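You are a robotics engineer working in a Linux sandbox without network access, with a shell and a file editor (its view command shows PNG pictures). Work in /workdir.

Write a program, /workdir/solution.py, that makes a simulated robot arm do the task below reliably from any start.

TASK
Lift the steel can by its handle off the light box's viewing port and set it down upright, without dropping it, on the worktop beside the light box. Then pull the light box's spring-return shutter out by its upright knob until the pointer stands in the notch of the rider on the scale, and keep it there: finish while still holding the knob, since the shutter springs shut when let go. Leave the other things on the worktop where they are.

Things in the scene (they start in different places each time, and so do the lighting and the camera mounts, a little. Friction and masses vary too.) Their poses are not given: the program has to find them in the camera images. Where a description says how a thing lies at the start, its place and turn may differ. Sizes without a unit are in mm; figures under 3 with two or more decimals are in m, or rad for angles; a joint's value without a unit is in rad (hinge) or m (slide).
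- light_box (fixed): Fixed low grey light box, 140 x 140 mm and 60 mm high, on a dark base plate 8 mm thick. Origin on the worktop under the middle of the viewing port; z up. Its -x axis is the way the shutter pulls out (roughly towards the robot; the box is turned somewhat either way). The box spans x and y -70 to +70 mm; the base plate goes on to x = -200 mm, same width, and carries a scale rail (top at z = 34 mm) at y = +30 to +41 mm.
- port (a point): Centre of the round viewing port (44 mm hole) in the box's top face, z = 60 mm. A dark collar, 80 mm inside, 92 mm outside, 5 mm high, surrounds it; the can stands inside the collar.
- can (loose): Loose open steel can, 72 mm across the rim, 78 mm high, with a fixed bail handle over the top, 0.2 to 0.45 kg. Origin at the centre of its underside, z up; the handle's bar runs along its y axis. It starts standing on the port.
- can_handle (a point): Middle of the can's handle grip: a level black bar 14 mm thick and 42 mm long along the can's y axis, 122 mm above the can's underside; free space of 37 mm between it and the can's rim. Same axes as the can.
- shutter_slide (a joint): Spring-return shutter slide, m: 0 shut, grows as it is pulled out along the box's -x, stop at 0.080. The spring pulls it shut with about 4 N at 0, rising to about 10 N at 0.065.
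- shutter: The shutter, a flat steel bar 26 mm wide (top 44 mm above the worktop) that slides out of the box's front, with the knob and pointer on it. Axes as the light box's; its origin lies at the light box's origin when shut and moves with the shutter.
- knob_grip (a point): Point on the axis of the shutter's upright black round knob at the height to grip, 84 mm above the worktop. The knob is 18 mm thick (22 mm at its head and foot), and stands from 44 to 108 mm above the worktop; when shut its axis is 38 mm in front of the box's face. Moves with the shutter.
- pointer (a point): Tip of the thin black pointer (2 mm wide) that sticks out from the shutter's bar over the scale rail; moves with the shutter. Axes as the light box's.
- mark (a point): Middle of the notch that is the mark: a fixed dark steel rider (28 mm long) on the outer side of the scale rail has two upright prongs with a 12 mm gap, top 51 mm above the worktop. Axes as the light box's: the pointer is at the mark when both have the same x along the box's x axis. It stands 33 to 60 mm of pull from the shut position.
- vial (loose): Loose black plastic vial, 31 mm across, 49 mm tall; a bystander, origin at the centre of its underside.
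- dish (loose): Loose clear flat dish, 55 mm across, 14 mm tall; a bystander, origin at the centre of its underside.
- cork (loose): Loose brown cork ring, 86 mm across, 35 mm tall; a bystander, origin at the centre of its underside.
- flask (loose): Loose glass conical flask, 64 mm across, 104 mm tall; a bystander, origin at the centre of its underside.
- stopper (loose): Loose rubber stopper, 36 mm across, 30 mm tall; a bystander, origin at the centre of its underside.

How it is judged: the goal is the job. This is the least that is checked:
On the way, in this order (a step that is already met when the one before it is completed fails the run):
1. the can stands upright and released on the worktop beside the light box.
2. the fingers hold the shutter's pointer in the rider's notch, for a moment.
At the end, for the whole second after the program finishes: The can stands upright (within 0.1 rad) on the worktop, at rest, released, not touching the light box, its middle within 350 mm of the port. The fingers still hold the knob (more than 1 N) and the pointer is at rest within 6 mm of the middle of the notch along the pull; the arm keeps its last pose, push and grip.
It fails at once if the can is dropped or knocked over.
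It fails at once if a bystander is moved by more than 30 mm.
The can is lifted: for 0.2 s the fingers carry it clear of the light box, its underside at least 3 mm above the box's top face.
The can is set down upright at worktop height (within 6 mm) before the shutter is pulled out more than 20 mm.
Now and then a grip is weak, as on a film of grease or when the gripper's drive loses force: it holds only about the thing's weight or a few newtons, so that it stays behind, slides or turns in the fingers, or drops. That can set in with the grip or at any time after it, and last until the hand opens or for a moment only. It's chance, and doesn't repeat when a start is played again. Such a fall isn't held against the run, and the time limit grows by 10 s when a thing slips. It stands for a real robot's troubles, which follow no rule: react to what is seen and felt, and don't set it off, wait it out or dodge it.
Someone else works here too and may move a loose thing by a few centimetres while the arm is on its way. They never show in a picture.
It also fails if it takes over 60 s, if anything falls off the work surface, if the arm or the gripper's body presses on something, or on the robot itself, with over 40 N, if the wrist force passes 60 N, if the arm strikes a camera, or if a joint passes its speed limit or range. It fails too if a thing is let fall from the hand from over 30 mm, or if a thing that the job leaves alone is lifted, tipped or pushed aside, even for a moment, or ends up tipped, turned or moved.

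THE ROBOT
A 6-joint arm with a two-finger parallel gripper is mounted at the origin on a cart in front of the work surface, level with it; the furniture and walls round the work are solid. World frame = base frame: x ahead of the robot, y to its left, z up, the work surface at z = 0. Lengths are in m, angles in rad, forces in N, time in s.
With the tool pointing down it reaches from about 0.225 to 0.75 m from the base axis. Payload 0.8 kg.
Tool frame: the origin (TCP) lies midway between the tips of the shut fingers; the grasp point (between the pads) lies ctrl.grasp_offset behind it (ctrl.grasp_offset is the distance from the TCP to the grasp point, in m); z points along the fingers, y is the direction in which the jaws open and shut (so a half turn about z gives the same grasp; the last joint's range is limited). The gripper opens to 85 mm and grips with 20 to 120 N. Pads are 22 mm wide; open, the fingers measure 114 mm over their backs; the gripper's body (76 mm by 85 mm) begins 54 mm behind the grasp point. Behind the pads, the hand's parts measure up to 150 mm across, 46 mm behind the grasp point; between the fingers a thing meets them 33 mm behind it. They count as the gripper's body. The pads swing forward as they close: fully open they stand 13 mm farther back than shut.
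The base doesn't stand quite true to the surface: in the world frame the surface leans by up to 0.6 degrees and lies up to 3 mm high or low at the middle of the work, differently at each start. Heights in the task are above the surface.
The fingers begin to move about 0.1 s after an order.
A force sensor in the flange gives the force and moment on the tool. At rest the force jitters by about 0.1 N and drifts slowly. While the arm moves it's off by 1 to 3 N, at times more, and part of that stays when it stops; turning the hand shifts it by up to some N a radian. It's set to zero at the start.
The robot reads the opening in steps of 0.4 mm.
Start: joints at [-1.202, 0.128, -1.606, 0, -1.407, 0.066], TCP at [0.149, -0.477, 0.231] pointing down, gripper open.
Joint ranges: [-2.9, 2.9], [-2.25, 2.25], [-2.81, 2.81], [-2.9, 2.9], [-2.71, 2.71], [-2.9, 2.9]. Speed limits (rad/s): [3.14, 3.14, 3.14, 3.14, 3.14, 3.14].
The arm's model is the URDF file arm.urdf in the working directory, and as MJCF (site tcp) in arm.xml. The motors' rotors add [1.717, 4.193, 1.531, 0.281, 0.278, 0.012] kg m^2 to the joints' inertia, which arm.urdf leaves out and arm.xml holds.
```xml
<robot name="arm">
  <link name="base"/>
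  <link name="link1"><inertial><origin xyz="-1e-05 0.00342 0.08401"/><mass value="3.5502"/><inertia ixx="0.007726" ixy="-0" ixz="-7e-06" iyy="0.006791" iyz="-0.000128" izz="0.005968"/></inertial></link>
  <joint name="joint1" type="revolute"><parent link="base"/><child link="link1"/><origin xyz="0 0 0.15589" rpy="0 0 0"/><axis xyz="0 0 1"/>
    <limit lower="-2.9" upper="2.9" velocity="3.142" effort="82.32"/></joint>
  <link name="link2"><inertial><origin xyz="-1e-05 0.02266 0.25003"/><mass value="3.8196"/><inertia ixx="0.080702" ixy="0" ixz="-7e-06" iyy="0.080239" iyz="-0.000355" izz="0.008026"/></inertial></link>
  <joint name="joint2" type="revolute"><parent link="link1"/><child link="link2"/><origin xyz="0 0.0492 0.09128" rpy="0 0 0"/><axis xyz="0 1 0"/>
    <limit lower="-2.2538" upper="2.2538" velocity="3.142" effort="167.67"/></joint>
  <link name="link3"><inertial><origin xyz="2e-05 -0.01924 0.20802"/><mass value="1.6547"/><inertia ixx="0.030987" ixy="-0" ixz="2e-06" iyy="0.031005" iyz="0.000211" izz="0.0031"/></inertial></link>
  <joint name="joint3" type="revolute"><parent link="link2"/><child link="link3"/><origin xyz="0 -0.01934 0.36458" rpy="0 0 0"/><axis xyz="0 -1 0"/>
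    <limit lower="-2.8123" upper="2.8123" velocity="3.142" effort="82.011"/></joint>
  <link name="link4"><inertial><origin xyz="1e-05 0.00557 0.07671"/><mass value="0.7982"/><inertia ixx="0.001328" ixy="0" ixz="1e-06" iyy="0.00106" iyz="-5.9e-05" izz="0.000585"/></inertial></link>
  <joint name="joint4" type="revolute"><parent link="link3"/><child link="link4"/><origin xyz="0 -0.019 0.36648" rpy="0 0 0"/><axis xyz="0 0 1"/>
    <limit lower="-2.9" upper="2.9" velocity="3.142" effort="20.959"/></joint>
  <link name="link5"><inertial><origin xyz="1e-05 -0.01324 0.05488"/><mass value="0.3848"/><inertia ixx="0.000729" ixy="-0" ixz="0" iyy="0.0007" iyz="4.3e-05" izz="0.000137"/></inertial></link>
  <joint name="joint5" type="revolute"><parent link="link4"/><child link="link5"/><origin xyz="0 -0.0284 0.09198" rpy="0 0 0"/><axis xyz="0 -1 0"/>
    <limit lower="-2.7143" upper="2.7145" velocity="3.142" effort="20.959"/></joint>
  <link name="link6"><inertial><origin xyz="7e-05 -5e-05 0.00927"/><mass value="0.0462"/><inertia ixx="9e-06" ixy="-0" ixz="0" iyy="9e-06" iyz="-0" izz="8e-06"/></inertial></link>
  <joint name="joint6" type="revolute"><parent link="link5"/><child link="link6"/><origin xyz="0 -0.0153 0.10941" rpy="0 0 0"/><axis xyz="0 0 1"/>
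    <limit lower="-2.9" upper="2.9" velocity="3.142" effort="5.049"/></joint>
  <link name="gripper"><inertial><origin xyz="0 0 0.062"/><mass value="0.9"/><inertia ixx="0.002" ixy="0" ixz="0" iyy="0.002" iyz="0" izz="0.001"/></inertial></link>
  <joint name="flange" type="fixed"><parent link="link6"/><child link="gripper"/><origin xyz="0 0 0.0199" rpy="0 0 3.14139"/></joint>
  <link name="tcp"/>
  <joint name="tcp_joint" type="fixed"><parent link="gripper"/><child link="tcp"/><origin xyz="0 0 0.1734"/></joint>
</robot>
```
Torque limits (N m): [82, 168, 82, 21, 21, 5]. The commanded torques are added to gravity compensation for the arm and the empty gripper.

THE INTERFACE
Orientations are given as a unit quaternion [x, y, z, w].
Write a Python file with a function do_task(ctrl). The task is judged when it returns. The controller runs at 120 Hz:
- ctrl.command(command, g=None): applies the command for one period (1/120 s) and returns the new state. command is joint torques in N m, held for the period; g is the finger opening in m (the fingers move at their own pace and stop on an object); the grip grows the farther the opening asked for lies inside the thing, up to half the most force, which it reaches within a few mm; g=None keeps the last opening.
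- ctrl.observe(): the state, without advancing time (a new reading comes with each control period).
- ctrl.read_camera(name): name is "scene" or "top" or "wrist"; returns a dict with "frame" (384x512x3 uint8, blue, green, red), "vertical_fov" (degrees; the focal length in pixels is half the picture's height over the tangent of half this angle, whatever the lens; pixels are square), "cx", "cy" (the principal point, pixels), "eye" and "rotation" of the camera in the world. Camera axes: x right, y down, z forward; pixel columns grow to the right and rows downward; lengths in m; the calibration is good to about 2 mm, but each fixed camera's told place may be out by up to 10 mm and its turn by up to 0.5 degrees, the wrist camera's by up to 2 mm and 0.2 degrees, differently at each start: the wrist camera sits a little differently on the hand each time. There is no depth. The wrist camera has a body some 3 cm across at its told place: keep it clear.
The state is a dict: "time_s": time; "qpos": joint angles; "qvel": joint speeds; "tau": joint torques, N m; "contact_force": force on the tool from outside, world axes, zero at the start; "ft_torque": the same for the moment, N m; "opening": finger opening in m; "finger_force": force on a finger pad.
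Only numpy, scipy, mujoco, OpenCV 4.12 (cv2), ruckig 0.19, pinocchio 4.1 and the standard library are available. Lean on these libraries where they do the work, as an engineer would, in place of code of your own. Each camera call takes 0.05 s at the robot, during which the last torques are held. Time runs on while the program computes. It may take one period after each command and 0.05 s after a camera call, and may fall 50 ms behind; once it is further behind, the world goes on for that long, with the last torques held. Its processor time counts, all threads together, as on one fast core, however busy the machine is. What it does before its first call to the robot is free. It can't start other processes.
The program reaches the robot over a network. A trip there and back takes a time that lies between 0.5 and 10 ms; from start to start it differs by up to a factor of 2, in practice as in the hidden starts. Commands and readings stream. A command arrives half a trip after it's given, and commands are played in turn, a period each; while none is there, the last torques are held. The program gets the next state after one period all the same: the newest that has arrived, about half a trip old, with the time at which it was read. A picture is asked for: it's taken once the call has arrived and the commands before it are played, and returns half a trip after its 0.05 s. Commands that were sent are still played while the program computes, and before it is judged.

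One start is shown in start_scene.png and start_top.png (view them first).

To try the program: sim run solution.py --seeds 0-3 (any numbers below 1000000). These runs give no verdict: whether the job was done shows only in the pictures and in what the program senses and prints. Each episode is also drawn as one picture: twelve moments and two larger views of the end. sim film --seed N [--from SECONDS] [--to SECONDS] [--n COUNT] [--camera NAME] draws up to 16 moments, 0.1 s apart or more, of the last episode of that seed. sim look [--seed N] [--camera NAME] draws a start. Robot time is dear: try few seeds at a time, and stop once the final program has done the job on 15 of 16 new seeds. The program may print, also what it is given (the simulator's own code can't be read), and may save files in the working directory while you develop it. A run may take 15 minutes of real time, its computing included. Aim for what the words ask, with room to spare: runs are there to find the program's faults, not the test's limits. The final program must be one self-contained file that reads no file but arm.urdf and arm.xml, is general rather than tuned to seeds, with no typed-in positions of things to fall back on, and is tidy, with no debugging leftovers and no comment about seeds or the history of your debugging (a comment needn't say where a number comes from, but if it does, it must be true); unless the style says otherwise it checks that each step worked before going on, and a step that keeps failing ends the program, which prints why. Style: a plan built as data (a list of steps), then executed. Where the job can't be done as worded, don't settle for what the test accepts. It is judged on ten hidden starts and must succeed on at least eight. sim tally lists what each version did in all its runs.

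View /workdir/start_scene.png

View /workdir/start_top.png

```bash
cd /workdir; ls -la; cat arm.xml; cat arm.urdf | head -30; sim --help; nproc; which python python3
```

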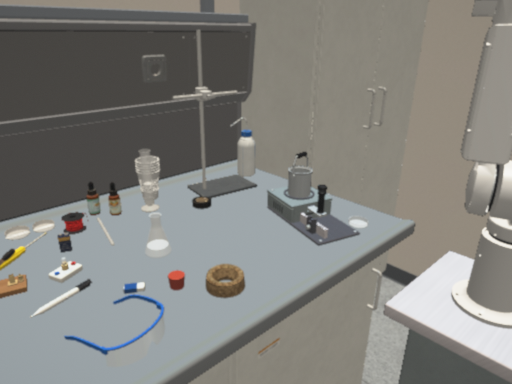

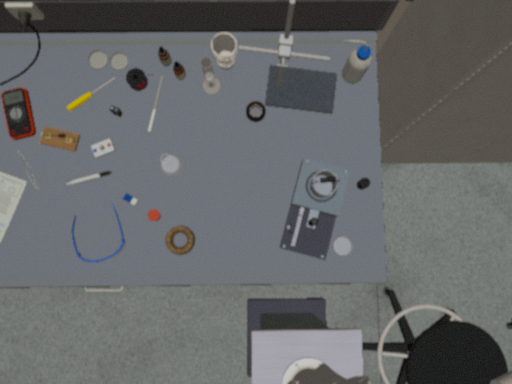

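```text
total 504
drwxr-xr-x  3 agent agent   4096 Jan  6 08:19 .
drwxr-xr-x 23 root  root    4096 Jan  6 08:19 ..
-rw-r--r--  1 agent agent   3029 Jan  1  1970 arm.urdf
-rw-r--r--  1 agent agent   2066 Jan  1  1970 arm.xml
drwxr-xr-x  2 agent agent   4096 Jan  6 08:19 pics
-rw-r--r--  1 agent agent 204526 Jan  1  1970 start_scene.png
-rw-r--r--  1 agent agent 287831 Jan  1  1970 start_top.png
<mujoco model="arm">
  <compiler angle="radian" eulerseq="XYZ"/>
  <worldbody>
    <body name="link1" pos="0 0 0.15589" euler="0 0 0">
      <joint name="joint1" axis="0 0 1" range="-2.9 2.9" armature="1.72"/>
      <inertial pos="-1e-05 0.00342 0.08401" mass="3.5502" fullinertia="0.007726 0.006791 0.005968 -0 -7e-06 -0.000128"/>
      <body name="link2" pos="0 0.0492 0.09128" euler="0 0 0">
        <joint name="joint2" axis="0 1 0" range="-2.2538 2.2538" armature="4.19"/>
        <inertial pos="-1e-05 0.02266 0.25003" mass="3.8196" fullinertia="0.080702 0.080239 0.008026 0 -7e-06 -0.000355"/>
        <body name="link3" pos="0 -0.01934 0.36458" euler="0 0 0">
          <joint name="joint3" axis="0 -1 0" range="-2.8123 2.8123" armature="1.53"/>
          <inertial pos="2e-05 -0.01924 0.20802" mass="1.6547" fullinertia="0.030987 0.031005 0.0031 -0 2e-06 0.000211"/>
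          <body name="link4" pos="0 -0.019 0.36648" euler="0 0 0">
            <joint name="joint4" axis="0 0 1" range="-2.9 2.9" armature="0.281"/>
            <inertial pos="1e-05 0.00557 0.07671" mass="0.7982" fullinertia="0.001328 0.00106 0.000585 0 1e-06 -5.9e-05"/>
            <body name="link5" pos="0 -0.0284 0.09198" euler="0 0 0">
              <joint name="joint5" axis="0 -1 0" range="-2.7143 2.7145" armature="0.278"/>
              <inertial pos="1e-05 -0.01324 0.05488" mass="0.3848" fullinertia="0.000729 0.0007 0.000137 -0 0 4.3e-05"/>
              <body name="link6" pos="0 -0.0153 0.10941" euler="0 0 0">
                <joint name="joint6" axis="0 0 1" range="-2.9 2.9" armature="0.0121"/>
                <inertial pos="7e-05 -5e-05 0.00927" mass="0.0462" fullinertia="9e-06 9e-06 8e-06 -0 0 -0"/>
                <body name="gripper" pos="0 0 0.0199" euler="0 0 3.14139">
                  <inertial pos="0 0 0.062" mass="0.9" diaginertia="0.002 0.002 0.001"/>
                  <site name="tcp" pos="0 0 0.1734"/>
                </body>
              </body>
            </body>
          </body>
        </body>
      </body>
    </body>
  </worldbody>
</mujoco><robot name="arm">
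  <link name="base"/>
  <link name="link1"><inertial><origin xyz="-1e-05 0.00342 0.08401"/><mass value="3.5502"/><inertia ixx="0.007726" ixy="-0" ixz="-7e-06" iyy="0.006791" iyz="-0.000128" izz="0.005968"/></inertial></link>
  <joint name="joint1" type="revolute"><parent link="base"/><child link="link1"/><origin xyz="0 0 0.15589" rpy="0 0 0"/><axis xyz="0 0 1"/>
    <limit lower="-2.9" upper="2.9" velocity="3.142" effort="82.32"/></joint>
  <link name="link2"><inertial><origin xyz="-1e-05 0.02266 0.25003"/><mass value="3.8196"/><inertia ixx="0.080702" ixy="0" ixz="-7e-06" iyy="0.080239" iyz="-0.000355" izz="0.008026"/></inertial></link>
  <joint name="joint2" type="revolute"><parent link="link1"/><child link="link2"/><origin xyz="0 0.0492 0.09128" rpy="0 0 0"/><axis xyz="0 1 0"/>
    <limit lower="-2.2538" upper="2.2538" velocity="3.142" effort="167.67"/></joint>
  <link name="link3"><inertial><origin xyz="2e-05 -0.01924 0.20802"/><mass value="1.6547"/><inertia ixx="0.030987" ixy="-0" ixz="2e-06" iyy="0.031005" iyz="0.000211" izz="0.0031"/></inertial></link>
  <joint name="joint3" type="revolute"><parent link="link2"/><child link="link3"/><origin xyz="0 -0.01934 0.36458" rpy="0 0 0"/><axis xyz="0 -1 0"/>
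    <limit lower="-2.8123" upper="2.8123" velocity="3.142" effort="82.011"/></joint>
  <link name="link4"><inertial><origin xyz="1e-05 0.00557 0.07671"/><mass value="0.7982"/><inertia ixx="0.001328" ixy="0" ixz="1e-06" iyy="0.00106" iyz="-5.9e-05" izz="0.000585"/></inertial></link>
  <joint name="joint4" type="revolute"><parent link="link3"/><child link="link4"/><origin xyz="0 -0.019 0.36648" rpy="0 0 0"/><axis xyz="0 0 1"/>
    <limit lower="-2.9" upper="2.9" velocity="3.142" effort="20.959"/></joint>
  <link name="link5"><inertial><origin xyz="1e-05 -0.01324 0.05488"/><mass value="0.3848"/><inertia ixx="0.000729" ixy="-0" ixz="0" iyy="0.0007" iyz="4.3e-05" izz="0.000137"/></inertial></link>
  <joint name="joint5" type="revolute"><parent link="link4"/><child link="link5"/><origin xyz="0 -0.0284 0.09198" rpy="0 0 0"/><axis xyz="0 -1 0"/>
    <limit lower="-2.7143" upper="2.7145" velocity="3.142" effort="20.959"/></joint>
  <link name="link6"><inertial><origin xyz="7e-05 -5e-05 0.00927"/><mass value="0.0462"/><inertia ixx="9e-06" ixy="-0" ixz="0" iyy="9e-06" iyz="-0" izz="8e-06"/></inertial></link>
  <joint name="joint6" type="revolute"><parent link="link5"/><child link="link6"/><origin xyz="0 -0.0153 0.10941" rpy="0 0 0"/><axis xyz="0 0 1"/>
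    <limit lower="-2.9" upper="2.9" velocity="3.142" effort="5.049"/></joint>
  <link name="gripper"><inertial><origin xyz="0 0 0.062"/><mass value="0.9"/><inertia ixx="0.002" ixy="0" ixz="0" iyy="0.002" iyz="0" izz="0.001"/></inertial></link>
  <joint name="flange" type="fixed"><parent link="link6"/><child link="gripper"/><origin xyz="0 0 0.0199" rpy="0 0 3.14139"/></joint>
  <link name="tcp"/>
  <joint name="tcp_joint" type="fixed"><parent link="gripper"/><child link="tcp"/><origin xyz="0 0 0.1734"/></joint>
</robot>usage: sim [-h] {run,look,film,tally} ...

positional arguments:
  {run,look,film,tally}

options:
  -h, --help            show this help message and exit
4
/bin/python
/bin/python3
```

```bash
cd /workdir; for c in run look film tally; do sim $c --help; done; sim tally; python -c "import cv2,mujoco,pinocchio,ruckig,scipy;print(cv2.__version__,mujoco.__version__,scipy.__version__)"; for s in 1 2 3 4 5 6; do sim look --seed $s; done; ls pics
```

```text
usage: sim run [-h] [--seeds SEEDS] [--film] program

positional arguments:
  program

options:
  -h, --help     show this help message and exit
  --seeds SEEDS
  --film
usage: sim look [-h] [--seed SEED] [--camera CAMERA]

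options:
  -h, --help       show this help message and exit
  --seed SEED
  --camera CAMERA
usage: sim film [-h] [--seed SEED] [--from START] [--to STOP] [--n N]
                [--camera CAMERA]

options:
  -h, --help       show this help message and exit
  --seed SEED
  --from START
  --to STOP
  --n N
  --camera CAMERA
usage: sim tally [-h] [program]

positional arguments:
  program

options:
  -h, --help  show this help message and exit
no runs yet
4.12.0 3.10.0 1.16.1
picture: /workdir/pics/look_1.png
picture: /workdir/pics/look_2.png
picture: /workdir/pics/look_3.png
picture: /workdir/pics/look_4.png
picture: /workdir/pics/look_5.png
picture: /workdir/pics/look_6.png
look_1.png
look_2.png
look_3.png
look_4.png
look_5.png
look_6.png
```

View /workdir/pics/look_1.png

View /workdir/pics/look_2.png

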